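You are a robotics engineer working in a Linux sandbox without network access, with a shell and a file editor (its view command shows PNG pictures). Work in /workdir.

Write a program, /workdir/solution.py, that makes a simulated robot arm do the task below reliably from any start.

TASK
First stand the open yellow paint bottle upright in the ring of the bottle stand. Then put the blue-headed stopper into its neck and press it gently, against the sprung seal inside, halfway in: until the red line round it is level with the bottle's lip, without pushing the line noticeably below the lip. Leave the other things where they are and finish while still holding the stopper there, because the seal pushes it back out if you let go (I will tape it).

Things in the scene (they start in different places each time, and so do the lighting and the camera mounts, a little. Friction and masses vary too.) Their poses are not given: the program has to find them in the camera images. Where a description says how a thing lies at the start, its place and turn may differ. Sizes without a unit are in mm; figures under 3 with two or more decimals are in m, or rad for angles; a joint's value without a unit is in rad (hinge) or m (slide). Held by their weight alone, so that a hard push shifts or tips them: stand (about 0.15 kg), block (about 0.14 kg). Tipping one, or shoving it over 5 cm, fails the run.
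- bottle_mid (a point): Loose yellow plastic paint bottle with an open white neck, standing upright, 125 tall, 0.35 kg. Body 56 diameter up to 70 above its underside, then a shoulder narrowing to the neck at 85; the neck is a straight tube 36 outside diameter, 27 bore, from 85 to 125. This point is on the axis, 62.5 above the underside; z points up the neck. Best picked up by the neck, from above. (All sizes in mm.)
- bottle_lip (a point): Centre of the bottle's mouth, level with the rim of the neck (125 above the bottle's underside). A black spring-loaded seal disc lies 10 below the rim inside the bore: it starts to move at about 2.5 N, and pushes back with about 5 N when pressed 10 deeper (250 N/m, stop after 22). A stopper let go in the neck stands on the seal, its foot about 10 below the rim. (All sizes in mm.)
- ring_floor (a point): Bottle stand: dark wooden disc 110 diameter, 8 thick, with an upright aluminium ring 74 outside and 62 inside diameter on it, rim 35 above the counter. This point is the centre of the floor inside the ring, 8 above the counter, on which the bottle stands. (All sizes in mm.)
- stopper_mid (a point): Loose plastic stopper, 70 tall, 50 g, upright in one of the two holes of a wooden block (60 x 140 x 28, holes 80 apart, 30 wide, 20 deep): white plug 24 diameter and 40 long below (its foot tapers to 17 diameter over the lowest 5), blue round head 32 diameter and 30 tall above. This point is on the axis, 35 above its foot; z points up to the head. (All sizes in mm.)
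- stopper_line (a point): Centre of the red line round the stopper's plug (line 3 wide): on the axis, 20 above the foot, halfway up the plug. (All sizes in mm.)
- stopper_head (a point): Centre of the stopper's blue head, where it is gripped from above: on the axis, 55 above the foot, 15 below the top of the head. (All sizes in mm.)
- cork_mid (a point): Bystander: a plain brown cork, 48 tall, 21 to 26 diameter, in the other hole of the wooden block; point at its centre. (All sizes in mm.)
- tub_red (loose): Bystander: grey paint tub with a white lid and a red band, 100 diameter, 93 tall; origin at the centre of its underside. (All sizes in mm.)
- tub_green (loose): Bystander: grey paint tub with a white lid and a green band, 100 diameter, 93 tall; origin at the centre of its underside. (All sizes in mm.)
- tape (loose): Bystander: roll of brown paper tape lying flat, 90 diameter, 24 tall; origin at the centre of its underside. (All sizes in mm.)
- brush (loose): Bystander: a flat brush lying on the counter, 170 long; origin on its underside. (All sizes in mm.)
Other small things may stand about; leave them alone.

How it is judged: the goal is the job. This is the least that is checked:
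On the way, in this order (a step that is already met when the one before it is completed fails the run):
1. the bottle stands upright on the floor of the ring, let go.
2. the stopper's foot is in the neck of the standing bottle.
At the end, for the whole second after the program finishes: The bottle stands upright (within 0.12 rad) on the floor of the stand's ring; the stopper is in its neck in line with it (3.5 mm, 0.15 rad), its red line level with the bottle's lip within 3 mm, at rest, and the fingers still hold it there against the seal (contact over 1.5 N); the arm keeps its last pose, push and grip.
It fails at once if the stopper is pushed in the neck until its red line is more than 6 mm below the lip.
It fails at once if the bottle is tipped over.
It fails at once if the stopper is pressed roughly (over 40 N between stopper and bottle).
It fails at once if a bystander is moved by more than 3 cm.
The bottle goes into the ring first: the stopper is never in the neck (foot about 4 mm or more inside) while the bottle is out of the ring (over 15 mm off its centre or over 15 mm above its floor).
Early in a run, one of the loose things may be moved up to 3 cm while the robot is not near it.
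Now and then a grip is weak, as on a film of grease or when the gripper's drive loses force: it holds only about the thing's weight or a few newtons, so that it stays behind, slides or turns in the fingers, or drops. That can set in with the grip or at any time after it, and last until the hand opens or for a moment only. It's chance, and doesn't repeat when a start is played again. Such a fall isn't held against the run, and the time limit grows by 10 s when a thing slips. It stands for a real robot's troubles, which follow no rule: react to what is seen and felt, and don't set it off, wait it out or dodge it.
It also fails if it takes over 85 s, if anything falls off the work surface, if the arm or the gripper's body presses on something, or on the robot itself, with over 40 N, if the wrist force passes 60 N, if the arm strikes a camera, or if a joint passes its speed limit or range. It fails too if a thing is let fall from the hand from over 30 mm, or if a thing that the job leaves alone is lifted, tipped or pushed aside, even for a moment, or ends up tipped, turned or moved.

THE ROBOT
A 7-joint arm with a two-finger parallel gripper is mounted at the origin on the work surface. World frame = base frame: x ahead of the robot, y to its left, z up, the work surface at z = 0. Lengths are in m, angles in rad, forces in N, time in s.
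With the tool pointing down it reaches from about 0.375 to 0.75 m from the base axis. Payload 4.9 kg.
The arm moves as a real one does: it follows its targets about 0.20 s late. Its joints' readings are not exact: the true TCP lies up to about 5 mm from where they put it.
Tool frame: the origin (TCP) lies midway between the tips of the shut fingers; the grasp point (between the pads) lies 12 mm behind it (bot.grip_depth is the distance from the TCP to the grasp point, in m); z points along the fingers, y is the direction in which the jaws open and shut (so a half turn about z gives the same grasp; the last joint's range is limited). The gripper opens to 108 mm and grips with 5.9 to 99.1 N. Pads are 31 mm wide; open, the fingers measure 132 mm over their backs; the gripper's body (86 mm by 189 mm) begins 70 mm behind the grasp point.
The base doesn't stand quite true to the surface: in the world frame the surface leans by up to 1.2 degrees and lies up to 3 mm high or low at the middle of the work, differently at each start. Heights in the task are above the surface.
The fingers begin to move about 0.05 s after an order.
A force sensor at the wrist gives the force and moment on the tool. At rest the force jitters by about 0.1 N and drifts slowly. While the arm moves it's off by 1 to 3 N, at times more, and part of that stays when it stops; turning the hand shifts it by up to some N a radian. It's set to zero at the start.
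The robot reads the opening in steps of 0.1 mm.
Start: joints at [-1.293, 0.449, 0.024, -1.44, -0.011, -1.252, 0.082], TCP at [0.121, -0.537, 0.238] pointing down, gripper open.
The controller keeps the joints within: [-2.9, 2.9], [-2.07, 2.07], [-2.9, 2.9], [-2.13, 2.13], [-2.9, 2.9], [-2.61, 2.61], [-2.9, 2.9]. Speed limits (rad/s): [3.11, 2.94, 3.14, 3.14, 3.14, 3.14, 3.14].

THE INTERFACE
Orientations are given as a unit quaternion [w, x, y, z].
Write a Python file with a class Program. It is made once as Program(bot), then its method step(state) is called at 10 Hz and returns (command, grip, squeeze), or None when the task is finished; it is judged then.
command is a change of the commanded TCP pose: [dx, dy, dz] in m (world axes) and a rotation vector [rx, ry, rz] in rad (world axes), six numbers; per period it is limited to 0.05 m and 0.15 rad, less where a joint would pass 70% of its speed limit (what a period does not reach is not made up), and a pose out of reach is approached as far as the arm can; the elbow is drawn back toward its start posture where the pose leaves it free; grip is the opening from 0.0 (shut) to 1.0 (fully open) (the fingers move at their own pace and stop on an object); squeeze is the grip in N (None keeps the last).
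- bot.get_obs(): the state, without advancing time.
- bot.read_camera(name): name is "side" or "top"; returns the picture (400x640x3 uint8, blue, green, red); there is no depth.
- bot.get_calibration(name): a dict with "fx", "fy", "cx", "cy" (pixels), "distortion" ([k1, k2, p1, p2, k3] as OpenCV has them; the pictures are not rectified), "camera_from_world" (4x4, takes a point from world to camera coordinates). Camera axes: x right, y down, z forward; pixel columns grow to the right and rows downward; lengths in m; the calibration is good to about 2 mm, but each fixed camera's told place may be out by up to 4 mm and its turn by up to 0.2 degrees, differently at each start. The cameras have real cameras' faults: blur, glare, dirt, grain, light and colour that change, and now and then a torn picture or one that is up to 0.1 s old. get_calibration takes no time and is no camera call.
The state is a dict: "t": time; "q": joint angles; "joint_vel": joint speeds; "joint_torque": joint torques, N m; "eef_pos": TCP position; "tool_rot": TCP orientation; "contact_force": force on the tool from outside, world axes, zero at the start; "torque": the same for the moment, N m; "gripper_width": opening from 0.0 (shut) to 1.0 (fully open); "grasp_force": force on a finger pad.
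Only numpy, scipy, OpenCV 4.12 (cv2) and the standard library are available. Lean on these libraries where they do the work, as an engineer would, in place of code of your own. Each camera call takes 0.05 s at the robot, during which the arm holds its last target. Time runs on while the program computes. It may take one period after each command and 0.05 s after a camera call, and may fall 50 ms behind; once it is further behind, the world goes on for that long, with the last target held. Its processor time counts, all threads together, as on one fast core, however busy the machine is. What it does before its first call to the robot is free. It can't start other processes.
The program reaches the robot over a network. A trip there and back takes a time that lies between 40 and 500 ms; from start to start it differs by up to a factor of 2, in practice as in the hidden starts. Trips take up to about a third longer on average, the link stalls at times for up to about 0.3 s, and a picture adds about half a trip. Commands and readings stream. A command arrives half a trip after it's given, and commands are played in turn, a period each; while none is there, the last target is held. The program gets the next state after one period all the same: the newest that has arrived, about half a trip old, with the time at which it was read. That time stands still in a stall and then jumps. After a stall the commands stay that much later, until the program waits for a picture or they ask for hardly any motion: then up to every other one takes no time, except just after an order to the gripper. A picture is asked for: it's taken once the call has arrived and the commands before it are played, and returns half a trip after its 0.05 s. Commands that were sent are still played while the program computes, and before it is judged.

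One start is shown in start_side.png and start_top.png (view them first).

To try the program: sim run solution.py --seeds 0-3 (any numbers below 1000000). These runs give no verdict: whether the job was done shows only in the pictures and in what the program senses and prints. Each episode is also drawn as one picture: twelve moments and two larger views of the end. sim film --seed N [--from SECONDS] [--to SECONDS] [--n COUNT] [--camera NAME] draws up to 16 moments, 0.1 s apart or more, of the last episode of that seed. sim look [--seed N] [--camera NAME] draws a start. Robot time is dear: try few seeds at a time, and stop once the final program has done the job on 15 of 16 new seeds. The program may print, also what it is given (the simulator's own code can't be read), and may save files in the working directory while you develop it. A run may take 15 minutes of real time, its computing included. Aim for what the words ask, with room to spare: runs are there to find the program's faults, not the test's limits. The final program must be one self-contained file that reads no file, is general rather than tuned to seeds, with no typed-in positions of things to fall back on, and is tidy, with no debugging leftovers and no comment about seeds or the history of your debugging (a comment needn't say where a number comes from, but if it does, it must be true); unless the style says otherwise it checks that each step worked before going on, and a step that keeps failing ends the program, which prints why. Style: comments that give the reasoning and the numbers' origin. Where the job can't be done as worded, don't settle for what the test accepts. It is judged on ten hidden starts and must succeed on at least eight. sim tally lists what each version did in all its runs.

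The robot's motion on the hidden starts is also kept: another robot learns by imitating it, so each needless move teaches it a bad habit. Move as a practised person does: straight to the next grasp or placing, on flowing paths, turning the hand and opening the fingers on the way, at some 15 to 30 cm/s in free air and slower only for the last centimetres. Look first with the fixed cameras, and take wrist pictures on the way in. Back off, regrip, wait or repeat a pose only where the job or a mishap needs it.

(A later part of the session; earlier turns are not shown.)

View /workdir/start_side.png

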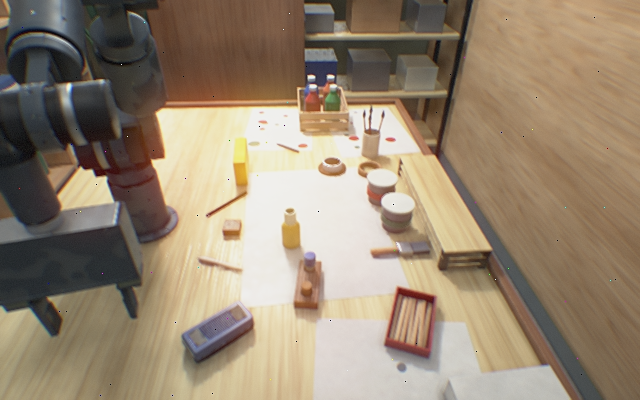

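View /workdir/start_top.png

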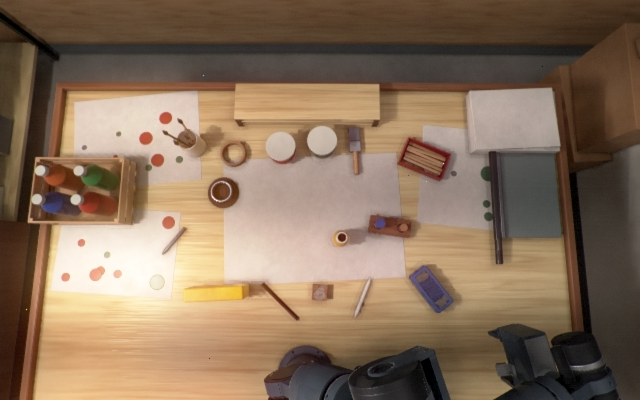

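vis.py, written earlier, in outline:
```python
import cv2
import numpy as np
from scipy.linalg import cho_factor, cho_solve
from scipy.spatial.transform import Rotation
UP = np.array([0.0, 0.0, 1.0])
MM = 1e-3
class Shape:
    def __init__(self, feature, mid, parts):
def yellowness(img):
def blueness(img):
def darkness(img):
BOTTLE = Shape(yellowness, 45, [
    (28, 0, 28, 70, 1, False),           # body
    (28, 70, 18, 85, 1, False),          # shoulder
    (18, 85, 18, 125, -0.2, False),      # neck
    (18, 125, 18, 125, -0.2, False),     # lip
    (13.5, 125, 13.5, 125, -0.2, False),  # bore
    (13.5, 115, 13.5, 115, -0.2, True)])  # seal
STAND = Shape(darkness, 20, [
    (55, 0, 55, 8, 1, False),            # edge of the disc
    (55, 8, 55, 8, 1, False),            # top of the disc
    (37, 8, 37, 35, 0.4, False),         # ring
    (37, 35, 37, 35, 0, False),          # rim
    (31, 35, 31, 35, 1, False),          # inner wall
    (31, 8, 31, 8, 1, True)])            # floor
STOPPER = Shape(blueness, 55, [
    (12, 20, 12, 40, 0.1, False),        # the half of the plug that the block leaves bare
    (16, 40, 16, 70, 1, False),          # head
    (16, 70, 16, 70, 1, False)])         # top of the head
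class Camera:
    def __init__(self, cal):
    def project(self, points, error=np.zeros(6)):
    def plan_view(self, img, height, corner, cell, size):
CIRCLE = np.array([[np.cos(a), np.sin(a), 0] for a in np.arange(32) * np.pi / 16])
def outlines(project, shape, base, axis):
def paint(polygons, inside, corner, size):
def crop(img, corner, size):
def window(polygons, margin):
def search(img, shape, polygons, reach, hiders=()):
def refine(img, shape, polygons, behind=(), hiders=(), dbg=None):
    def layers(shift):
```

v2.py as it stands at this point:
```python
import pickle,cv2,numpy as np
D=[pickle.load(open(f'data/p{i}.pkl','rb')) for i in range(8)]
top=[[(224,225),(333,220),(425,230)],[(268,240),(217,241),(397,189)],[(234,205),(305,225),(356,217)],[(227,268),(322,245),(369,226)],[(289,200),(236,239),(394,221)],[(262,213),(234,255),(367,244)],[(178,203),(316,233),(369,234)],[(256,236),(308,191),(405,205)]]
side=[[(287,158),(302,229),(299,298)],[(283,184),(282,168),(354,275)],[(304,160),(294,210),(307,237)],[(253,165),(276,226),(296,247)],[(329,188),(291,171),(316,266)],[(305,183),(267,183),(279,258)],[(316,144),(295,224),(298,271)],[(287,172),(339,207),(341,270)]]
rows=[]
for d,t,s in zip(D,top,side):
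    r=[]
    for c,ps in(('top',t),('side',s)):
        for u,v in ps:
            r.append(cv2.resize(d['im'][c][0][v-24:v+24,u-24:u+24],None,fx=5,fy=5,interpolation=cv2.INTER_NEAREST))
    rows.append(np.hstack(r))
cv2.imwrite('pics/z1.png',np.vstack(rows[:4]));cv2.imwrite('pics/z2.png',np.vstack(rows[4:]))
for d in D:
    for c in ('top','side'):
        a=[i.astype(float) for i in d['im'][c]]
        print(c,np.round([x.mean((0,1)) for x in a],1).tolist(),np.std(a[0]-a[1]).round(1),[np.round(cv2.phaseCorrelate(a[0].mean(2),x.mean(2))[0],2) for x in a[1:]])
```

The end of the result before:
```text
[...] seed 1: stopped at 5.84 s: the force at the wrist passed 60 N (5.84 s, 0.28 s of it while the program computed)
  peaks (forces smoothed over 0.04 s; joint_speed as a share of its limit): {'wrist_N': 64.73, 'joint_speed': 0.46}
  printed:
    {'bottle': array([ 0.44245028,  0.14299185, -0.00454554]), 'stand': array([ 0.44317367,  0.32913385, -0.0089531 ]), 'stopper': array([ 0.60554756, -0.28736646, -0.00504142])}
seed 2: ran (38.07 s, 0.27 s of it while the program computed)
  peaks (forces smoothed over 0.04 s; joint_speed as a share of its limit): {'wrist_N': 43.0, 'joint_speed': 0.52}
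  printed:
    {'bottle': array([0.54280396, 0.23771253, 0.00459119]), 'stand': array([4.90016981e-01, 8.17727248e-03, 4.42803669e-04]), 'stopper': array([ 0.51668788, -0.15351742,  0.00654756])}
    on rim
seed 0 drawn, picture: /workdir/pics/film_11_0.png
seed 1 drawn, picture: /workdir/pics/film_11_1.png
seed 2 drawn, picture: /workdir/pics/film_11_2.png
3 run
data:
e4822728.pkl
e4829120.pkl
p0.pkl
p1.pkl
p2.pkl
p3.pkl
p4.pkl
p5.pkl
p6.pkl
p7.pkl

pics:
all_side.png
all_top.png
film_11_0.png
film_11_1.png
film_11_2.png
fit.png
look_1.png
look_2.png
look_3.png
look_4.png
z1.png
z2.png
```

View /workdir/pics/film_11_1.png

```bash
cd /workdir; python3 -c "import matplotlib" ; cat > v3.py <<'E'
import pickle,glob
from vis import *
rows=[]
np.set_printoptions(suppress=True,precision=2,linewidth=200)
for f in sorted(glob.glob('data/e*.pkl')):
    d=pickle.load(open(f,'rb'));C={c:Camera(d['cal'][c]) for c in d['cal']}
    r=[]
    for tag,c,im,st in d['pics']:
        if c=='side' and tag!='start':
            p=C[c].project(st['eef_pos']-UP*.02)[0]
            r.append(cv2.resize(crop(im,np.round(p)-[32,45],(64,90)).astype(np.uint8),None,fx=5,fy=5,interpolation=cv2.INTER_CUBIC))
    rows+=[np.hstack(r[:5]),np.hstack(r[5:10])]
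cv2.imwrite('pics/z1.png',np.vstack(rows))
for st,p,g,tag in d['log']:
    print(f"{st['t']:.2f} {tag:6s}",p*1000,(st['eef_pos']-p)*1000,st['contact_force'],st['torque'][:2]*10,g,round(st['gripper_width']*108,1),round(st['grasp_force'],1))
E
python3 v3.py > out.txt; sed -n '1,215p' out.txt
```

View /workdir/pics/z1.png

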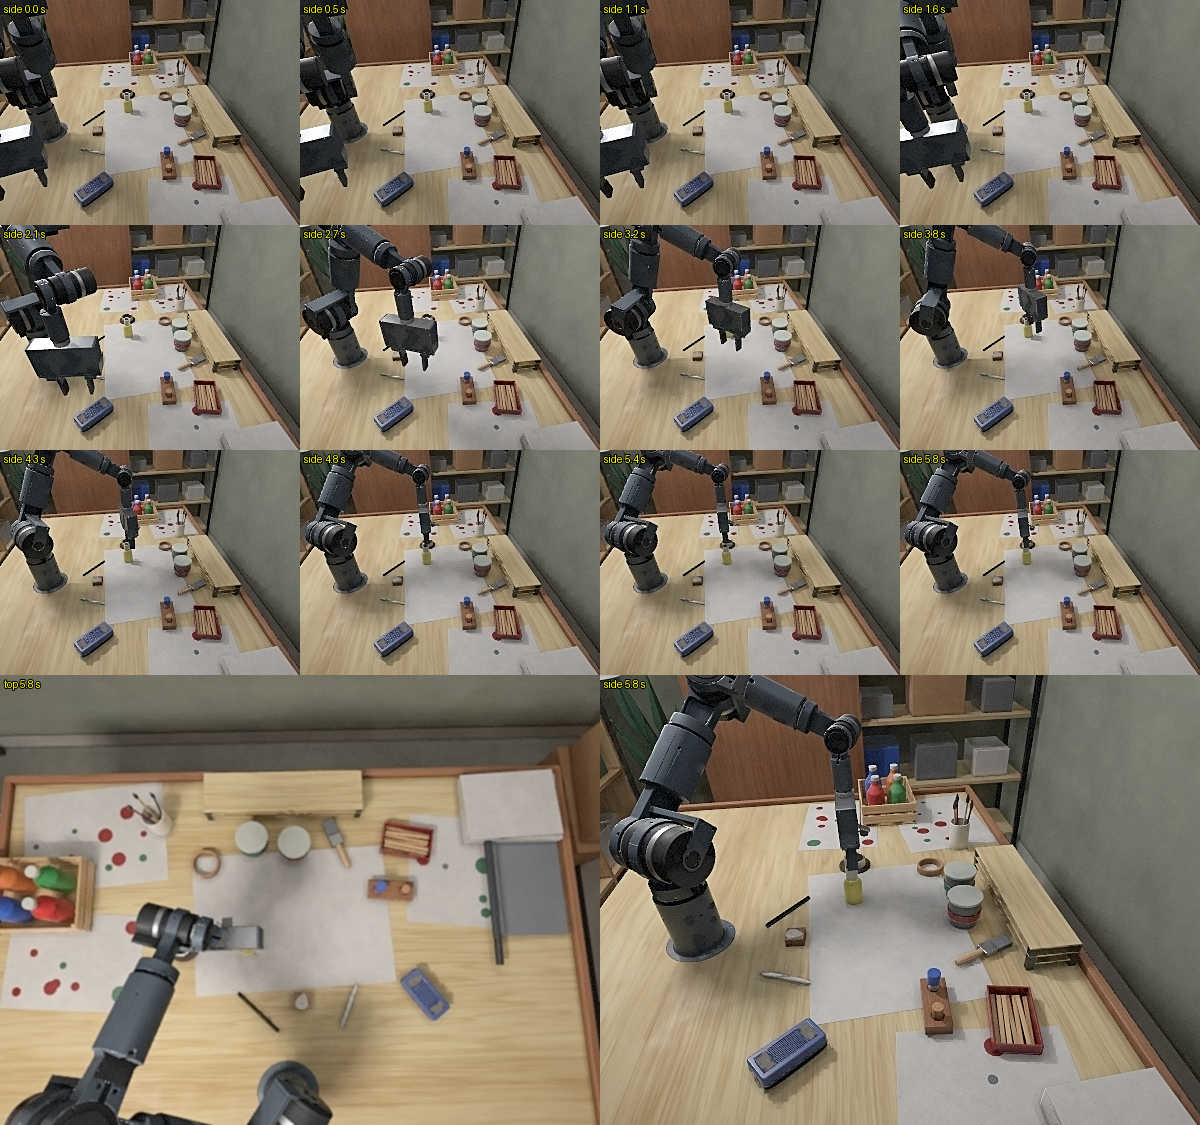

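```text
0.00        [ 122.53 -535.94  238.33] [-1.5  -0.52  0.11] [0. 0. 0.] [-0.03 -0.02] 0.7 108.1 0.0
0.70        [ 126.94 -534.37  238.02] [-5.9  -2.11  0.43] [-0.11 -0.1  -0.01] [0.03 0.  ] 0.7 108.1 0.0
0.79        [ 134.09 -531.75  237.51] [-13.07  -4.75   0.94] [-0.04  0.01 -0.02] [-0.12  0.02] 0.7 104.3 0.0
0.89        [ 143.79 -528.    236.82] [-22.32  -8.39   1.68] [-0.25 -0.25 -0.15] [-0.12  0.16] 0.7 92.5 0.0
0.99        [ 155.83 -523.05  235.95] [-32.41 -12.99   2.67] [-0.16  0.08 -0.21] [-0.2   0.33] 0.7 79.9 0.0
1.09        [ 169.98 -516.8   234.92] [-42.45 -17.78   3.37] [-0.65 -0.15 -0.06] [-0.05  0.42] 0.7 76.2 0.0
1.18        [ 185.99 -509.12  233.72] [-52.44 -23.05   4.  ] [-0.32 -0.15 -0.07] [-0.12  0.39] 0.7 75.7 0.0
1.29        [ 203.61 -499.9   232.38] [-59.93 -28.3    4.55] [-1.23 -0.51 -0.03] [-0.17  0.43] 0.7 75.6 0.0
1.39        [ 222.55 -489.03  230.91] [-67.24 -34.43   5.23] [-0.38  0.63 -0.58] [-0.03  0.45] 0.7 75.6 0.0
1.48        [ 242.52 -476.41  229.3 ] [-74.69 -41.57   5.92] [-0.19  0.1   0.15] [-0.22  0.33] 0.7 75.6 0.0
1.60        [ 263.22 -461.96  227.58] [-77.17 -47.34   6.31] [-0.18  0.68  0.07] [-0.17  0.21] 0.7 75.6 0.0
1.69        [ 284.34 -445.62  225.74] [-82.37 -55.42   6.93] [-0.38 -0.59 -0.53] [-0.29  0.44] 0.7 75.6 0.0
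1.80        [ 305.55 -427.36  223.81] [-83.31 -62.11   7.29] [-0.77  0.07 -0.41] [-0.25  0.17] 0.7 75.6 0.0
1.90        [ 326.54 -407.18  221.78] [-84.48 -69.82   7.73] [ 0.34 -0.66 -0.08] [-0.33  0.26] 0.7 75.6 0.0
2.00        [ 347.01 -385.13  219.67] [-84.38 -77.57   8.14] [-0.08 -0.33 -0.06] [-0.23  0.25] 0.7 75.6 0.0
2.09        [ 366.65 -361.29  217.5 ] [-84.76 -86.63   8.64] [ 0.07 -0.02 -0.3 ] [-0.33  0.24] 0.7 75.6 0.0
2.19        [ 385.18 -335.76  215.26] [-82.12 -94.22   8.99] [-0.45 -0.23 -0.18] [-0.32 -0.15] 0.7 75.6 0.0
2.30        [ 402.34 -308.7   212.96] [-76.61 -99.69   9.1 ] [0.14 0.75 0.66] [-0.23  0.08] 0.7 75.6 0.0
2.39        [ 417.91 -280.29  210.63] [ -73.4  -108.1     9.52] [-0.23 -1.01 -0.61] [-0.24  0.04] 0.7 75.6 0.0
2.49        [ 431.68 -250.73  208.26] [ -67.45 -114.12    9.72] [-0.69 -0.3  -0.72] [-0.36 -0.05] 0.7 75.6 0.0
2.59        [ 443.5  -220.27  205.87] [ -60.61 -119.33    9.91] [-0.56 -0.58 -0.02] [-0.16 -0.23] 0.7 75.6 0.0
2.70        [ 453.26 -189.15  203.46] [ -51.65 -121.34    9.84] [ 0.36  0.44 -1.11] [-0.25 -0.18] 0.7 75.6 0.0
2.79        [ 460.87 -157.65  201.05] [ -44.86 -126.99   10.13] [ 1.   -0.12 -0.98] [-0.12 -0.15] 0.7 75.6 0.0
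2.89        [ 466.31 -126.04  198.64] [ -36.25 -129.22   10.18] [ 0.56 -1.49  0.55] [-0.18 -0.28] 0.7 75.6 0.0
3.00        [469.59 -94.58 196.25] [ -26.5  -127.82   10.  ] [-0.07 -2.04  0.39] [-0.06 -0.44] 0.7 75.6 0.0
3.10        [470.77 -63.54 193.88] [ -17.78 -127.83    9.97] [1.58 0.71 0.42] [-0.09 -0.41] 0.7 75.6 0.0
3.19        [469.94 -33.18 191.55] [  -9.79 -129.39   10.11] [ 0.53 -1.11  0.43] [-0.1  -0.35] 0.7 75.6 0.0
3.29        [467.25  -3.73 189.25] [  -1.32 -127.25    9.99] [ 1.07 -0.69 -0.43] [-0.08 -0.32] 0.7 75.6 0.0
3.40        [462.84  24.6  187.01] [   6.9  -121.5     9.65] [-0.01 -1.03  0.54] [ 0.12 -0.19] 0.7 75.6 0.0
3.48        [456.93  51.61 184.84] [  14.06 -122.62    9.86] [ 0.8   0.65 -0.62] [ 0.06 -0.21] 0.7 75.6 0.0
3.58        [449.72  77.16 182.73] [  20.95 -117.64    9.66] [ 0.77 -0.55 -0.24] [ 0.22 -0.36] 0.7 75.6 0.0
3.69        [441.46 101.11 180.7 ] [  26.66 -109.52    9.18] [ 0.49 -1.21  0.07] [ 0.07 -0.3 ] 0.7 75.6 0.0
3.80        [432.38 123.35 178.77] [  31.19 -100.68    8.72] [ 1.21 -1.38  0.57] [-0.45 -0.28] 0.7 75.6 0.0
3.89        [422.75 143.83 176.93] [ 35.23 -94.77   8.82] [ 1.29  0.06 -0.58] [ 0.45 -0.46] 0.7 75.6 0.0
3.99        [412.82 162.49 175.21] [ 36.95 -88.87   7.48] [0.33 0.54 0.75] [ 0.21 -0.14] 0.7 75.6 0.0
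4.08        [402.84 179.31 173.6 ] [ 38.6  -85.85   5.54] [ 1.08 -1.87 -0.08] [-0.28 -0.34] 0.7 75.6 0.0
4.20        [393.06 194.29 172.13] [ 37.07 -75.74   3.42] [ 1.31 -1.35  0.52] [ 0.21 -0.31] 0.7 75.6 0.0
4.29        [383.73 207.44 170.79] [ 37.55 -70.16   3.02] [ 0.3  -0.41 -0.04] [ 0.13 -0.27] 0.7 75.6 0.0
4.40        [375.05 218.79 169.59] [ 35.92 -61.34   2.91] [-0.24 -0.23 -0.21] [ 0.09 -0.21] 0.7 75.6 0.0
4.48        [367.25 228.37 168.56] [ 35.8  -56.81   3.11] [ 0.29 -0.01 -0.59] [ 0.26 -0.12] 0.7 75.6 0.0
4.59        [360.53 236.19 167.69] [ 32.42 -48.16   2.95] [ 0.75 -0.73 -0.8 ] [ 0.13 -0.04] 0.7 75.6 0.0
4.68        [355.05 242.29 167.  ] [ 29.69 -41.88   2.81] [ 0.07 -2.1   0.26] [ 0.15 -0.03] 0.7 75.6 0.0
4.79        [350.98 246.68 166.49] [ 24.68 -33.48   2.38] [-0.01 -0.8  -0.59] [0.32 0.09] 0.7 75.6 0.0
4.89        [348.45 249.34 166.18] [ 19.68 -26.16   1.89] [ 0.5  -0.76  0.14] [0.34 0.12] 0.7 75.6 0.0
5.00        [347.59 250.23 166.08] [ 13.66 -18.05   1.31] [ 0.64 -1.16 -0.25] [0.14 0.14] 0.7 75.6 0.0
5.09        [347.59 250.23 161.41] [  9.06 -11.91   5.55] [-0.06 -0.62 -0.79] [0.25 0.24] 0.7 75.6 0.0
5.56        [347.59 250.23 149.74] [ 0.55 -1.66 16.4 ] [ 0.54 -1.07 -0.03] [-0.09  0.03] 0.7 75.6 0.0
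5.67        [347.59 250.23 134.58] [ 0.44 -1.51 31.35] [ 0.79 -1.01  0.22] [-0.13 -0.11] 0.7 75.6 0.0
5.77        [347.59 250.23 119.41] [ 0.52 -1.58 44.22] [ 0.68 -1.28  0.8 ] [-0.15 -0.06] 0.7 75.6 0.0
5.87        [347.59 250.23 107.74] [ 0.49 -1.22 48.21] [ 0.75 -1.55  0.8 ] [-0.02 -0.07] 0.7 75.6 0.0
5.97        [347.59 250.23 103.08] [ 0.16 -0.96 40.45] [ 1.2  -0.93  1.23] [-0.    0.13] 0.7 75.6 0.0
6.07        [347.59 250.23 103.08] [-0.01 -1.12 26.28] [ 0.5  -0.31  0.03] [-0.07 -0.05] 0.7 75.6 0.0
6.16        [347.59 250.23 103.08] [-0.14 -1.43 14.54] [-0.07 -0.82 -0.56] [-0.07  0.03] 0.7 75.6 0.0
6.27        [347.59 250.23 103.08] [-0.09 -1.7   5.59] [-0.14 -1.25 -0.92] [-0.03  0.07] 0.7 75.6 0.0
6.38 close  [347.59 250.23 103.08] [ 0.15 -1.74  1.85] [ 0.79 -0.91 -0.48] [0.04 0.02] 0 75.6 0.0
6.47 close  [347.59 250.23 103.08] [ 0.38 -1.61  0.88] [ 0.32 -0.8   0.1 ] [-0.12  0.03] 0 75.6 0.0
6.57 close  [347.59 250.23 103.08] [ 0.43 -1.51  0.52] [ 0.25 -1.11 -0.1 ] [-0.11  0.04] 0 72.7 0.0
6.66 close  [347.59 250.23 103.08] [ 0.38 -1.47  0.26] [ 0.51 -0.79  0.07] [-0.03 -0.06] 0 62.3 0.0
6.77 close  [347.59 250.23 103.08] [ 0.42 -1.23  0.1 ] [0.45 0.78 1.41] [ 3.79 -0.22] 0 48.2 0.7
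6.87 close  [347.59 250.23 103.08] [ 0.37 -1.25 -0.04] [-0.5  -2.93 -1.28] [-5.07  1.19] 0 36.5 28.5
6.97 close  [347.59 250.23 103.08] [ 0.41 -1.33 -0.13] [0.18 0.23 3.44] [ 1.65 -0.22] 0 36.5 28.6
7.08 close  [347.59 250.23 103.08] [ 0.39 -1.33 -0.12] [0.27 0.26 3.43] [ 1.58 -0.21] 0 36.5 28.6
7.15 lift   [347.59 250.23 107.  ] [ 0.4  -1.34 -4.05] [0.19 0.25 3.36] [ 1.53 -0.17] 0 36.5 28.6
7.63 lift   [347.59 250.23 116.82] [  0.36  -1.48 -13.87] [0.48 1.09 5.13] [ 4.34 -0.69] 0 36.5 28.8
7.72 lift   [347.59 250.23 129.58] [  0.34  -1.49 -26.64] [0.43 1.53 4.66] [ 5.53 -0.88] 0 36.5 28.9
7.83 lift   [347.59 250.23 142.34] [ -0.58  -2.28 -38.31] [ 0.33 -0.93 -5.56] [-0.77  0.57] 0 36.4 28.5
7.92 lift   [347.59 250.23 152.15] [ -0.63  -2.51 -42.76] [ 0.15 -0.31 -5.24] [-0.32  0.59] 0 36.5 28.5
8.02 lift   [347.59 250.23 156.08] [  0.2   -2.32 -37.06] [ 0.4  -1.35 -5.16] [-0.23 -0.01] 0 36.4 28.5
8.12 lift   [348.35 247.28 155.98] [ -0.15   1.09 -23.72] [-0.14 -0.72 -3.96] [-0.18  0.43] 0 36.5 28.5
8.22 lift   [350.49 238.88 155.68] [ -2.12   9.67 -13.18] [-0.12 -0.48 -3.66] [-0.06  0.53] 0 36.5 28.5
8.33 lift   [353.83 225.78 155.23] [-5.47 22.69 -4.16] [ 0.55 -1.61 -3.21] [-0.09  0.29] 0 36.5 28.5
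8.42 lift   [358.19 208.7  154.63] [-9.96 38.84 -1.02] [-0.17 -0.26 -4.01] [0.74 0.79] 0 36.5 28.5
8.53 lift   [363.39 188.35 153.92] [-14.03  54.47   0.82] [-0.02  0.81 -4.87] [1.66 0.65] 0 36.5 28.5
8.62 lift   [369.23 165.47 153.12] [-17.28  67.27   2.03] [ 0.03 -1.21 -5.  ] [0.74 0.81] 0 36.5 28.5
8.72 lift   [375.53 140.77 152.26] [-19.81  78.06   2.59] [ 0.99 -0.16 -3.88] [0.79 0.61] 0 36.5 28.5
8.82 lift   [382.11 114.99 151.36] [-21.78  86.43   2.97] [ 0.24  0.09 -5.78] [0.93 0.58] 0 36.5 28.5
8.93 lift   [388.79  88.85 150.45] [-22.48  90.     3.12] [-1.27 -0.48 -4.17] [0.41 0.58] 0 36.5 28.5
9.03 lift   [395.37  63.07 149.55] [-23.73  94.93   3.25] [ 0.28 -1.15 -3.76] [-0.08  0.41] 0 36.5 28.5
9.12 lift   [401.67  38.38 148.69] [-24.12  96.02   3.26] [ 0.59 -0.76 -3.8 ] [0.29 0.44] 0 36.5 28.5
9.23 lift   [407.51  15.5  147.9 ] [-23.23  91.95   3.1 ] [ 0.24 -0.56 -5.14] [-0.01  0.38] 0 36.5 28.5
9.33 lift   [412.71  -4.85 147.19] [-22.1   86.93   2.97] [ 1.09 -1.13 -5.15] [-0.31  0.25] 0 36.4 28.5
9.42 lift   [417.07 -21.94 146.59] [-21.28  83.05   2.86] [ 0.72 -1.28 -3.71] [-0.29 -0.14] 0 36.4 28.5
9.53 lift   [420.41 -35.04 146.13] [-18.8   69.81   2.16] [ 0.25 -0.96 -4.91] [-0.8   0.46] 0 36.4 28.5
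9.62 lift   [422.56 -43.43 145.84] [-15.49  56.46   1.68] [ 2.16 -2.32 -4.23] [-2.4 -0.4] 0 36.4 28.5
9.72 lift   [423.31 -46.39 145.74] [-12.27  42.79   1.36] [ 0.27 -1.1  -5.01] [-0.39  0.45] 0 36.4 28.5
9.83 lift   [423.31 -46.39 145.74] [-8.32 26.4   0.59] [ 0.69 -0.86 -4.44] [-0.72 -0.1 ] 0 36.4 28.5
9.93 lift   [423.31 -46.39 145.74] [-5.37 14.45  0.1 ] [ 0.47 -1.22 -4.85] [-1.18 -0.02] 0 36.4 28.5
10.03 lift   [423.31 -46.39 145.74] [-3.14  4.92 -0.21] [ 0.32 -0.77 -5.48] [-1.37 -0.02] 0 36.4 28.5
10.12 lift   [423.31 -46.39 145.74] [-1.74  0.   -0.29] [ 0.61 -1.07 -4.83] [-1.04  0.58] 0 36.4 28.5
10.22 lift   [423.31 -46.39 145.74] [-0.31 -1.12 -0.06] [ 0.51 -1.13 -4.59] [-0.59 -0.23] 0 36.4 28.5
10.32 lift   [423.31 -46.39 145.74] [ 0.04 -1.09 -0.15] [ 0.51 -1.03 -4.52] [-0.19  0.42] 0 36.4 28.5
10.43 down   [423.31 -46.39 144.54] [ 0.02 -1.11  0.96] [ 0.54 -1.04 -4.58] [-0.21  0.38] 0 36.4 28.5
10.93 down   [423.31 -46.39 143.34] [ 0.22 -1.81  2.25] [ 0.35 -0.95 -4.49] [-0.28  0.5 ] 0 36.4 28.5
11.02 down   [423.31 -46.39 142.14] [ 0.14 -2.01  3.18] [ 0.52 -0.88 -4.42] [-0.13  0.29] 0 36.5 28.5
11.12 down   [423.31 -46.39 140.94] [ 0.06 -2.01  3.51] [ 0.13 -1.18 -4.62] [-0.51  0.3 ] 0 36.4 28.5
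11.22 down   [423.31 -46.39 139.74] [ 0.12 -1.5   3.83] [-0.04 -0.65 -5.14] [-0.03  0.47] 0 36.5 28.5
11.30 down   [423.31 -46.39 138.54] [ 0.22 -1.41  4.33] [-0.03 -1.09 -4.54] [-0.15  0.49] 0 36.4 28.5
11.43 down   [423.31 -46.39 137.34] [ 0.26 -1.58  4.24] [ 0.33 -1.22 -5.01] [-0.31  0.2 ] 0 36.4 28.5
11.50 down   [423.31 -46.39 136.14] [ 0.26 -1.59  4.54] [ 0.27 -0.9  -5.14] [-0.23  0.4 ] 0 36.4 28.5
11.61 down   [423.31 -46.39 134.94] [ 0.24 -1.67  4.5 ] [ 0.2  -0.92 -4.42] [-0.22  0.27] 0 36.4 28.5
11.72 down   [423.31 -46.39 133.74] [ 0.21 -1.66  4.31] [ 0.66 -1.07 -4.25] [-0.23  0.13] 0 36.4 28.5
11.82 down   [423.31 -46.39 132.54] [ 0.25 -1.63  4.33] [ 0.4  -0.97 -4.45] [-0.28  0.3 ] 0 36.4 28.5
11.92 down   [423.31 -46.39 131.34] [ 0.23 -1.63  4.43] [ 1.04 -0.93 -4.41] [-0.16  0.16] 0 36.4 28.5
12.01 down   [423.31 -46.39 130.14] [ 0.24 -1.65  4.54] [ 0.59 -1.21 -4.89] [-0.28  0.28] 0 36.4 28.5
12.12 down   [423.31 -46.39 130.14] [ 0.22 -1.65  3.3 ] [-0.28 -0.86  0.39] [0.15 2.02] 0 36.5 28.6
12.22 down   [423.31 -46.39 130.14] [ 0.11 -1.93  2.72] [-3.67 -0.18 15.31] [3.31 7.41] 0 36.5 29.3
12.32 down   [423.31 -46.39 130.14] [ 0.06 -2.25  2.33] [-6.75  0.74 28.98] [ 6.31 12.94] 0 36.5 30.0
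12.42 down   [423.31 -46.39 130.14] [ 0.1  -2.37  2.21] [-7.97  0.94 33.95] [ 7.7 14.7] 0 36.5 30.3
12.52 down   [423.31 -46.39 130.14] [ 0.16 -2.43  2.17] [-8.05  0.96 35.87] [ 8.05 15.45] 0 36.7 30.4
12.62 down   [423.31 -46.39 130.14] [ 0.2  -2.44  2.16] [-8.24  0.91 36.73] [ 8.15 15.75] 0 36.7 30.5
12.72 down   [423.31 -46.39 130.14] [ 0.21 -2.46  2.16] [-8.33  0.97 36.89] [ 8.12 15.94] 0 36.7 30.5
12.80 down   [423.31 -46.39 130.14] [ 0.21 -2.44  2.15] [-8.3   1.01 37.19] [ 8.14 15.93] 0 36.7 30.5
12.93 down   [423.31 -46.39 131.66] [ 0.22 -2.43  0.62] [-8.32  0.94 37.17] [ 8.36 15.89] 0 36.7 30.5
13.38 down   [423.31 -46.39 135.48] [ 0.24 -2.45 -3.2 ] [-8.31  0.86 37.21] [ 8.19 15.97] 0 36.7 30.5
13.48 down   [423.31 -46.39 140.44] [ 0.27 -2.45 -8.11] [-7.99  1.12 34.51] [ 8.53 15.04] 0 36.7 30.4
13.57 down   [423.31 -46.39 145.4 ] [  0.32  -2.29 -12.84] [-5.1   1.09 21.39] [ 7.96 10.13] 0 36.5 29.9
13.68 down   [423.31 -46.39 149.21] [  0.06  -2.08 -15.84] [ 0.39 -0.67 -4.21] [0.3  0.31] 0 36.5 28.6
13.77 down   [423.31 -46.39 150.74] [ -0.33  -1.75 -14.94] [ 0.17 -0.84 -4.73] [-0.02  0.75] 0 36.4 28.6
13.88 down   [422.56 -43.43 150.79] [ 0.87 -4.51 -9.53] [ 0.04 -0.89 -4.52] [-0.14  0.14] 0 36.4 28.6
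13.97 down   [420.41 -35.04 150.94] [  3.25 -13.03  -5.82] [-0.28 -0.84 -3.67] [-0.27  0.39] 0 36.4 28.6
14.08 down   [417.07 -21.94 151.18] [  6.64 -25.88  -2.54] [ 0.39 -0.94 -3.83] [-0.65  0.12] 0 36.4 28.6
14.16 down   [412.71  -4.85 151.49] [ 10.71 -41.99  -1.84] [ 0.22 -1.21 -4.56] [-1.22  0.55] 0 36.4 28.6
14.28 down   [407.51  15.5  151.85] [ 15.03 -57.2   -1.33] [ 0.91 -2.06 -4.64] [-1.36 -0.6 ] 0 36.4 28.6
14.38 down   [401.67  38.38 152.26] [ 17.92 -71.39  -1.48] [ 0.5  -2.7  -4.23] [-1.69  0.56] 0 36.4 28.6
14.48 down   [395.37  63.07 152.71] [ 20.65 -81.35  -1.54] [ 0.44 -1.44 -4.1 ] [-1.33  0.02] 0 36.4 28.6
14.57 down   [388.79  88.85 153.17] [ 23.89 -91.05  -1.24] [ 0.78 -1.91 -4.25] [-1.19 -0.12] 0 36.4 28.6
14.68 down   [382.11 114.99 153.64] [ 25.58 -96.72  -1.09] [ 0.63 -1.3  -4.71] [-0.88  0.01] 0 36.4 28.6
14.78 down   [375.53 140.77 154.11] [  25.62 -100.03   -1.58] [ 0.81 -1.59 -3.39] [-0.63  0.02] 0 36.4 28.6
14.87 down   [369.23 165.47 154.55] [  25.51 -102.76   -2.05] [-0.22 -1.88 -5.75] [-0.55  0.49] 0 36.4 28.6
14.97 down   [363.39 188.35 154.96] [  24.73 -100.59   -2.2 ] [-0.03 -1.05 -3.98] [-0.46  0.12] 0 36.4 28.6
15.07 down   [358.19 208.7  155.33] [ 22.65 -93.38  -2.12] [-0.05 -0.38 -3.93] [-0.16  0.37] 0 36.4 28.6
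15.18 down   [353.83 225.78 155.64] [ 19.97 -83.34  -1.9 ] [ 0.58  0.16 -4.52] [0.08 0.26] 0 36.4 28.6
15.28 down   [350.49 238.88 155.87] [ 17.21 -72.59  -1.6 ] [ 0.47 -0.34 -4.72] [0.29 0.33] 0 36.4 28.6
15.38 down   [348.35 247.28 156.03] [ 13.81 -59.01  -1.24] [ 0.33 -1.23 -4.27] [0.44 0.56] 0 36.4 28.6
15.47 down   [347.59 250.23 156.08] [ 10.04 -44.07  -0.93] [ 0.21 -0.56 -4.29] [0.52 0.58] 0 36.4 28.6
15.58 down   [347.59 250.23 152.67] [  5.68 -26.56   2.79] [ 0.35 -0.97 -4.52] [0.97 0.37] 0 36.4 28.6
15.67 down   [347.59 250.23 144.15] [  3.13 -16.26  11.4 ] [ 1.03 -0.03 -4.94] [1.23 0.74] 0 36.4 28.6
15.77 down   [347.59 250.23 133.08] [ 1.21 -8.2  22.4 ] [ 0.29 -0.11 -4.48] [1.07 0.76] 0 36.4 28.6
15.88 down   [347.59 250.23 122.  ] [ 0.61 -3.73 31.89] [ 0.41 -0.64 -4.01] [-0.17  0.84] 0 36.4 28.6
15.97 down   [347.59 250.23 113.49] [ 0.64 -1.9  36.62] [ 0.53 -0.26 -3.83] [0.25 0.24] 0 36.4 28.6
16.08 down   [347.59 250.23 110.08] [ 0.43 -1.32 31.08] [ 1.15 -0.9  -4.16] [-0.11  0.22] 0 36.4 28.6
16.18 down   [347.59 250.23 108.88] [ 0.17 -1.24 21.7 ] [ 0.54 -1.26 -4.35] [-0.27  0.48] 0 36.4 28.6
16.27 down   [347.59 250.23 107.68] [ 0.04 -1.4  14.62] [ 0.67 -1.28 -5.13] [-0.22  0.36] 0 36.4 28.6
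16.38 down   [347.59 250.23 106.48] [-0.03 -1.65  8.19] [ 0.04 -1.35 -5.19] [-0.23  0.39] 0 36.4 28.6
16.40 down   [347.59 250.23 105.28] [ 0.01 -1.68  8.27] [-0.16 -1.32 -5.01] [-0.25  0.47] 0 36.4 28.6
16.57 down   [347.59 250.23 104.08] [ 0.36 -1.61  5.27] [ 0.53 -0.89 -4.76] [-0.23  0.23] 0 36.4 28.6
16.67 down   [347.59 250.23 102.88] [ 0.38 -1.52  5.38] [ 0.32 -0.61 -4.46] [-0.08  0.39] 0 36.4 28.6
16.78 down   [347.59 250.23 101.68] [ 0.37 -1.49  5.2 ] [ 0.33 -0.82 -4.66] [-0.06  0.44] 0 36.4 28.6
16.88 down   [347.59 250.23 100.48] [ 0.33 -1.52  5.12] [ 0.85 -1.1  -4.39] [-0.23  0.41] 0 36.4 28.6
16.97 down   [347.59 250.23  99.28] [ 0.32 -1.56  5.26] [ 0.3  -1.34 -4.63] [-0.3   0.37] 0 36.4 28.6
17.07 down   [347.59 250.23  98.08] [ 0.3  -1.56  5.11] [ 0.65 -0.92 -3.96] [-0.13  0.22] 0 36.4 28.6
17.18 down   [347.59 250.23  98.08] [ 0.72 -1.54  4.71] [-0.45  0.85 15.12] [2.7  0.85] 0 36.4 28.9
17.28 down   [347.59 250.23  98.08] [ 1.27 -1.21  4.42] [-1.43  3.54 23.46] [10.49  1.86] 0 36.4 29.5
17.38 down   [347.59 250.23  98.08] [ 1.6  -0.47  4.01] [-1.7   5.81 34.4 ] [18.04  2.01] 0 36.1 30.0
17.47 down   [347.59 250.23  98.08] [1.8  0.24 3.68] [-2.24  8.57 38.8 ] [26.87  2.5 ] 0 35.9 30.4
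17.57 down   [347.59 250.23  98.08] [1.93 0.56 3.53] [-2.95  9.12 42.64] [27.37  3.5 ] 0 35.8 30.5
17.68 down   [347.59 250.23  98.08] [1.97 0.55 3.52] [-3.16  8.89 43.83] [27.28  3.87] 0 35.8 30.5
17.77 down   [347.59 250.23  98.08] [2.   0.57 3.51] [-3.3   8.94 44.32] [27.42  3.86] 0 35.8 30.5
17.87 down   [347.59 250.23  98.08] [2.   0.71 3.45] [-3.22  9.57 44.44] [29.09  3.93] 0 35.8 30.5
17.98 open   [347.59 250.23  98.08] [2.   0.7  3.45] [-3.29  9.7  44.43] [29.03  3.9 ] 0.6 35.8 30.5
18.08 open   [347.59 250.23  98.08] [2.01 0.69 3.46] [-3.2   9.63 44.32] [29.09  3.82] 0.6 35.8 30.5
18.17 open   [347.59 250.23  98.08] [1.99 0.72 3.44] [-3.21  9.73 44.4 ] [29.07  3.91] 0.6 35.8 30.5
18.28 open   [347.59 250.23  98.08] [ 0.83 -0.58  0.63] [0.57 0.05 0.58] [3.41 0.1 ] 0.6 45.0 0.8
18.38 open   [347.59 250.23  98.08] [ 0.41 -1.17 -0.22] [ 0.53 -1.23  0.17] [-0.29 -0.01] 0.6 56.6 0.0
18.48 open   [347.59 250.23  98.08] [ 0.39 -1.45 -0.28] [ 0.52 -1.33  0.  ] [-0.3  -0.03] 0.6 63.9 0.0
18.57 open   [347.59 250.23 103.26] [ 0.37 -1.53 -5.47] [ 0.5  -1.23  0.26] [-0.23 -0.02] 0.6 64.7 0.0
18.68 open   [347.59 250.23 116.23] [  0.36  -1.58 -18.41] [ 0.55 -1.18  0.04] [-0.14 -0.03] 0.6 64.8 0.0
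18.76 open   [347.59 250.23 133.08] [  0.33  -1.62 -35.28] [ 0.43 -1.15  0.04] [-0.12  0.  ] 0.6 64.8 0.0
18.88 open   [347.59 250.23 149.93] [  0.06  -2.   -51.8 ] [ 0.58 -1.   -0.58] [-0.27  0.01] 0.6 64.8 0.0
18.98 open   [347.59 250.23 162.89] [ -0.34  -2.5  -60.61] [-0.07 -1.2  -1.45] [-0.03  0.17] 0.6 64.8 0.0
19.07 open   [347.59 250.23 168.08] [  0.14  -2.25 -55.2 ] [-0.29 -1.19 -1.4 ] [-0.17 -0.  ] 0.6 64.8 0.0
19.18 open   [348.2  248.18 168.11] [  0.06   0.27 -39.06] [-0.51 -1.12  0.2 ] [0.12 0.05] 0.6 64.8 0.0
19.68 open   [349.95 242.25 168.22] [-2.36  6.59 -1.42] [ 0.45 -0.61 -0.01] [ 0.04 -0.01] 0.6 64.8 0.0
19.79 open   [352.76 232.79 168.38] [-5.07 15.79 -1.06] [ 0.26 -0.68  0.04] [0.08 0.3 ] 0.6 64.8 0.0
19.88 open   [356.52 220.11 168.6 ] [-8.42 27.65 -0.97] [ 0.03 -0.69 -0.43] [ 0.4  -0.07] 0.6 64.8 0.0
19.98 open   [361.12 204.58 168.87] [-11.71  39.23  -0.68] [ 0.42 -0.76  0.15] [0.54 0.13] 0.6 64.8 0.0
20.08 open   [366.47 186.51 169.18] [-14.83  49.9   -0.8 ] [ 0.29 -0.28 -0.88] [0.53 0.25] 0.6 64.8 0.0
20.19 open   [372.48 166.25 169.53] [-17.43  58.8   -1.1 ] [ 0.24 -0.55  0.37] [0.37 0.15] 0.6 64.8 0.0
20.28 open   [379.03 144.14 169.92] [-20.21  68.53  -1.29] [ 0.19 -1.04  0.39] [0.28 0.26] 0.6 64.8 0.0
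20.38 open   [386.03 120.51 170.33] [-22.4   76.37  -1.37] [ 0.72 -0.69 -0.15] [0.16 0.06] 0.6 64.8 0.0
20.48 open   [393.39  95.7  170.76] [-24.37  83.33  -1.54] [-0.31 -0.78  0.13] [ 0.23 -0.05] 0.6 64.8 0.0
20.59 open   [400.99  70.05 171.2 ] [-25.45  86.93  -1.72] [ 1.08 -0.72 -0.79] [0.3  0.04] 0.6 64.8 0.0
20.69 open   [408.74  43.89 171.66] [-26.67  90.78  -1.82] [ 1.23 -0.53 -0.9 ] [0.15 0.05] 0.6 64.8 0.0
20.79 open   [416.54  17.56 172.11] [-27.58  93.42  -1.87] [ 0.08 -1.44  0.02] [0.15 0.06] 0.6 64.8 0.0
20.88 open   [424.29  -8.6  172.57] [-29.46  99.05  -2.01] [ 1.13 -1.06 -0.14] [ 0.39 -0.11] 0.6 64.8 0.0
20.98 open   [431.89 -34.25 173.01] [-29.58  97.14  -2.2 ] [ 0.22 -2.08 -0.34] [-0.08  0.15] 0.6 64.8 0.0
21.08 open   [439.25 -59.06 173.44] [-29.28  96.14  -2.17] [ 1.01 -1.75 -0.05] [-0.08 -0.08] 0.6 64.8 0.0
21.18 open   [446.25 -82.69 173.85] [-28.59  93.82  -2.14] [ 0.67 -1.36  0.17] [-0.22  0.06] 0.6 64.8 0.0
21.29 open   [ 452.8  -104.8   174.24] [-26.89  88.    -2.06] [ 0.16 -0.02 -0.43] [-0.14  0.01] 0.6 64.8 0.0
21.38 open   [ 458.81 -125.06  174.59] [-26.09  85.12  -2.03] [-0.1  -0.69 -0.26] [-0.21 -0.11] 0.6 64.8 0.0
21.48 open   [ 464.16 -143.13  174.9 ] [-24.9   80.95  -1.96] [ 0.42 -1.54  0.35] [-0.42 -0.27] 0.6 64.8 0.0
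21.58 open   [ 468.76 -158.67  175.17] [-22.47  72.13  -1.76] [-0.26 -0.43 -0.2 ] [-0.23 -0.12] 0.6 64.8 0.0
21.68 open   [ 472.52 -171.34  175.39] [-19.95  63.49  -1.62] [ 0.51 -0.36  0.04] [-0.39 -0.23] 0.6 64.8 0.0
21.77 open   [ 475.33 -180.81  175.55] [-17.95  56.34  -1.53] [ 0.67 -0.35  0.63] [-0.43 -0.08] 0.6 64.8 0.0
21.89 open   [ 477.08 -186.74  175.66] [-13.35  39.93  -1.28] [ 0.76 -2.01 -0.18] [-0.63 -0.23] 0.6 64.8 0.0
21.99 open   [ 477.69 -188.79  175.69] [-9.7  26.97 -1.07] [ 0.44 -1.46  0.46] [-0.6  -0.13] 0.6 64.8 0.0
22.08 open   [ 477.69 -188.79  169.77] [-6.56 15.74  5.01] [ 0.97 -1.79  0.23] [-0.49 -0.23] 0.6 64.8 0.0
22.15 open   [ 477.69 -188.79  154.95] [-4.77  9.29 19.91] [ 0.64 -1.24 -0.54] [-0.51 -0.27] 0.6 64.8 0.0
22.15 open   [ 477.69 -188.79  135.69] [-4.77  9.29 39.17] [ 0.64 -1.24 -0.54] [-0.51 -0.27] 0.6 64.8 0.0
22.38 open   [ 477.69 -188.79  116.43] [-0.42 -0.76 57.01] [ 0.7  -0.61  0.27] [-0.41 -0.39] 0.6 64.8 0.0
22.49 open   [ 477.69 -188.79  101.62] [ 0.38 -0.85 68.96] [ 0.1  -0.68  0.57] [-0.01  0.01] 0.6 64.8 0.0
22.57 open   [ 477.69 -188.79   95.69] [ 0.71 -1.79 69.91] [-0.01 -0.97  1.53] [-0.36  0.01] 0.6 64.8 0.0
22.69 open   [ 477.69 -188.79   92.58] [ 1.06 -1.46 57.94] [ 0.31 -1.05  1.21] [-0.03 -0.06] 0.6 64.8 0.0
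23.27 open   [ 477.69 -188.79   84.8 ] [ 0.48 -1.84 11.98] [ 0.1  -0.8  -0.15] [-0.16  0.04] 0.6 64.8 0.0
23.37 open   [ 477.69 -188.79   74.69] [ 0.5  -1.84 21.35] [ 0.46 -0.58  0.44] [-0.06  0.1 ] 0.6 64.8 0.0
23.47 open   [ 477.69 -188.79   64.58] [ 0.27 -1.88 28.71] [ 0.26 -1.29  0.31] [-0.13  0.12] 0.6 64.8 0.0
23.56 open   [ 477.69 -188.79   56.8 ] [ 0.36 -1.52 31.78] [ 1.09 -0.81 -0.07] [-0.22 -0.12] 0.6 64.8 0.0
23.67 open   [ 477.69 -188.79   53.69] [ 0.68 -1.52 27.24] [-0.71 -0.72  0.14] [-0.17 -0.01] 0.6 64.8 0.0
23.77 open   [ 477.69 -188.79   53.69] [ 0.43 -1.67 17.24] [ 0.44 -0.45  0.47] [-0.28  0.02] 0.6 64.8 0.0
23.87 open   [ 477.69 -188.79   53.69] [ 0.08 -1.65  9.2 ] [ 0.23 -0.98 -0.44] [-0.2  -0.04] 0.6 64.8 0.0
23.97 open   [ 477.69 -188.79   53.69] [-0.19 -1.59  3.34] [ 0.46 -1.02 -0.9 ] [-0.09  0.12] 0.6 64.8 0.0
24.06 close2 [ 477.69 -188.79   53.69] [-0.36 -1.71  0.56] [ 0.42 -0.95 -1.03] [-0.19  0.05] 0 64.8 0.0
24.06 close2 [ 477.69 -188.79   53.69] [-0.36 -1.71  0.56] [ 0.42 -0.95 -1.03] [-0.19  0.05] 0 64.8 0.0
24.06 close2 [ 477.69 -188.79   53.69] [-0.36 -1.71  0.56] [ 0.42 -0.95 -1.03] [-0.19  0.05] 0 64.8 0.0
24.36 close2 [ 477.69 -188.79   53.69] [ 0.43 -1.49  0.06] [ 0.64 -1.12  0.  ] [-0.27 -0.13] 0 64.8 0.0
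Traceback (most recent call last):
  File "<string>", line 1, in <module>
    import matplotlib
ModuleNotFoundError: No module named 'matplotlib'
```

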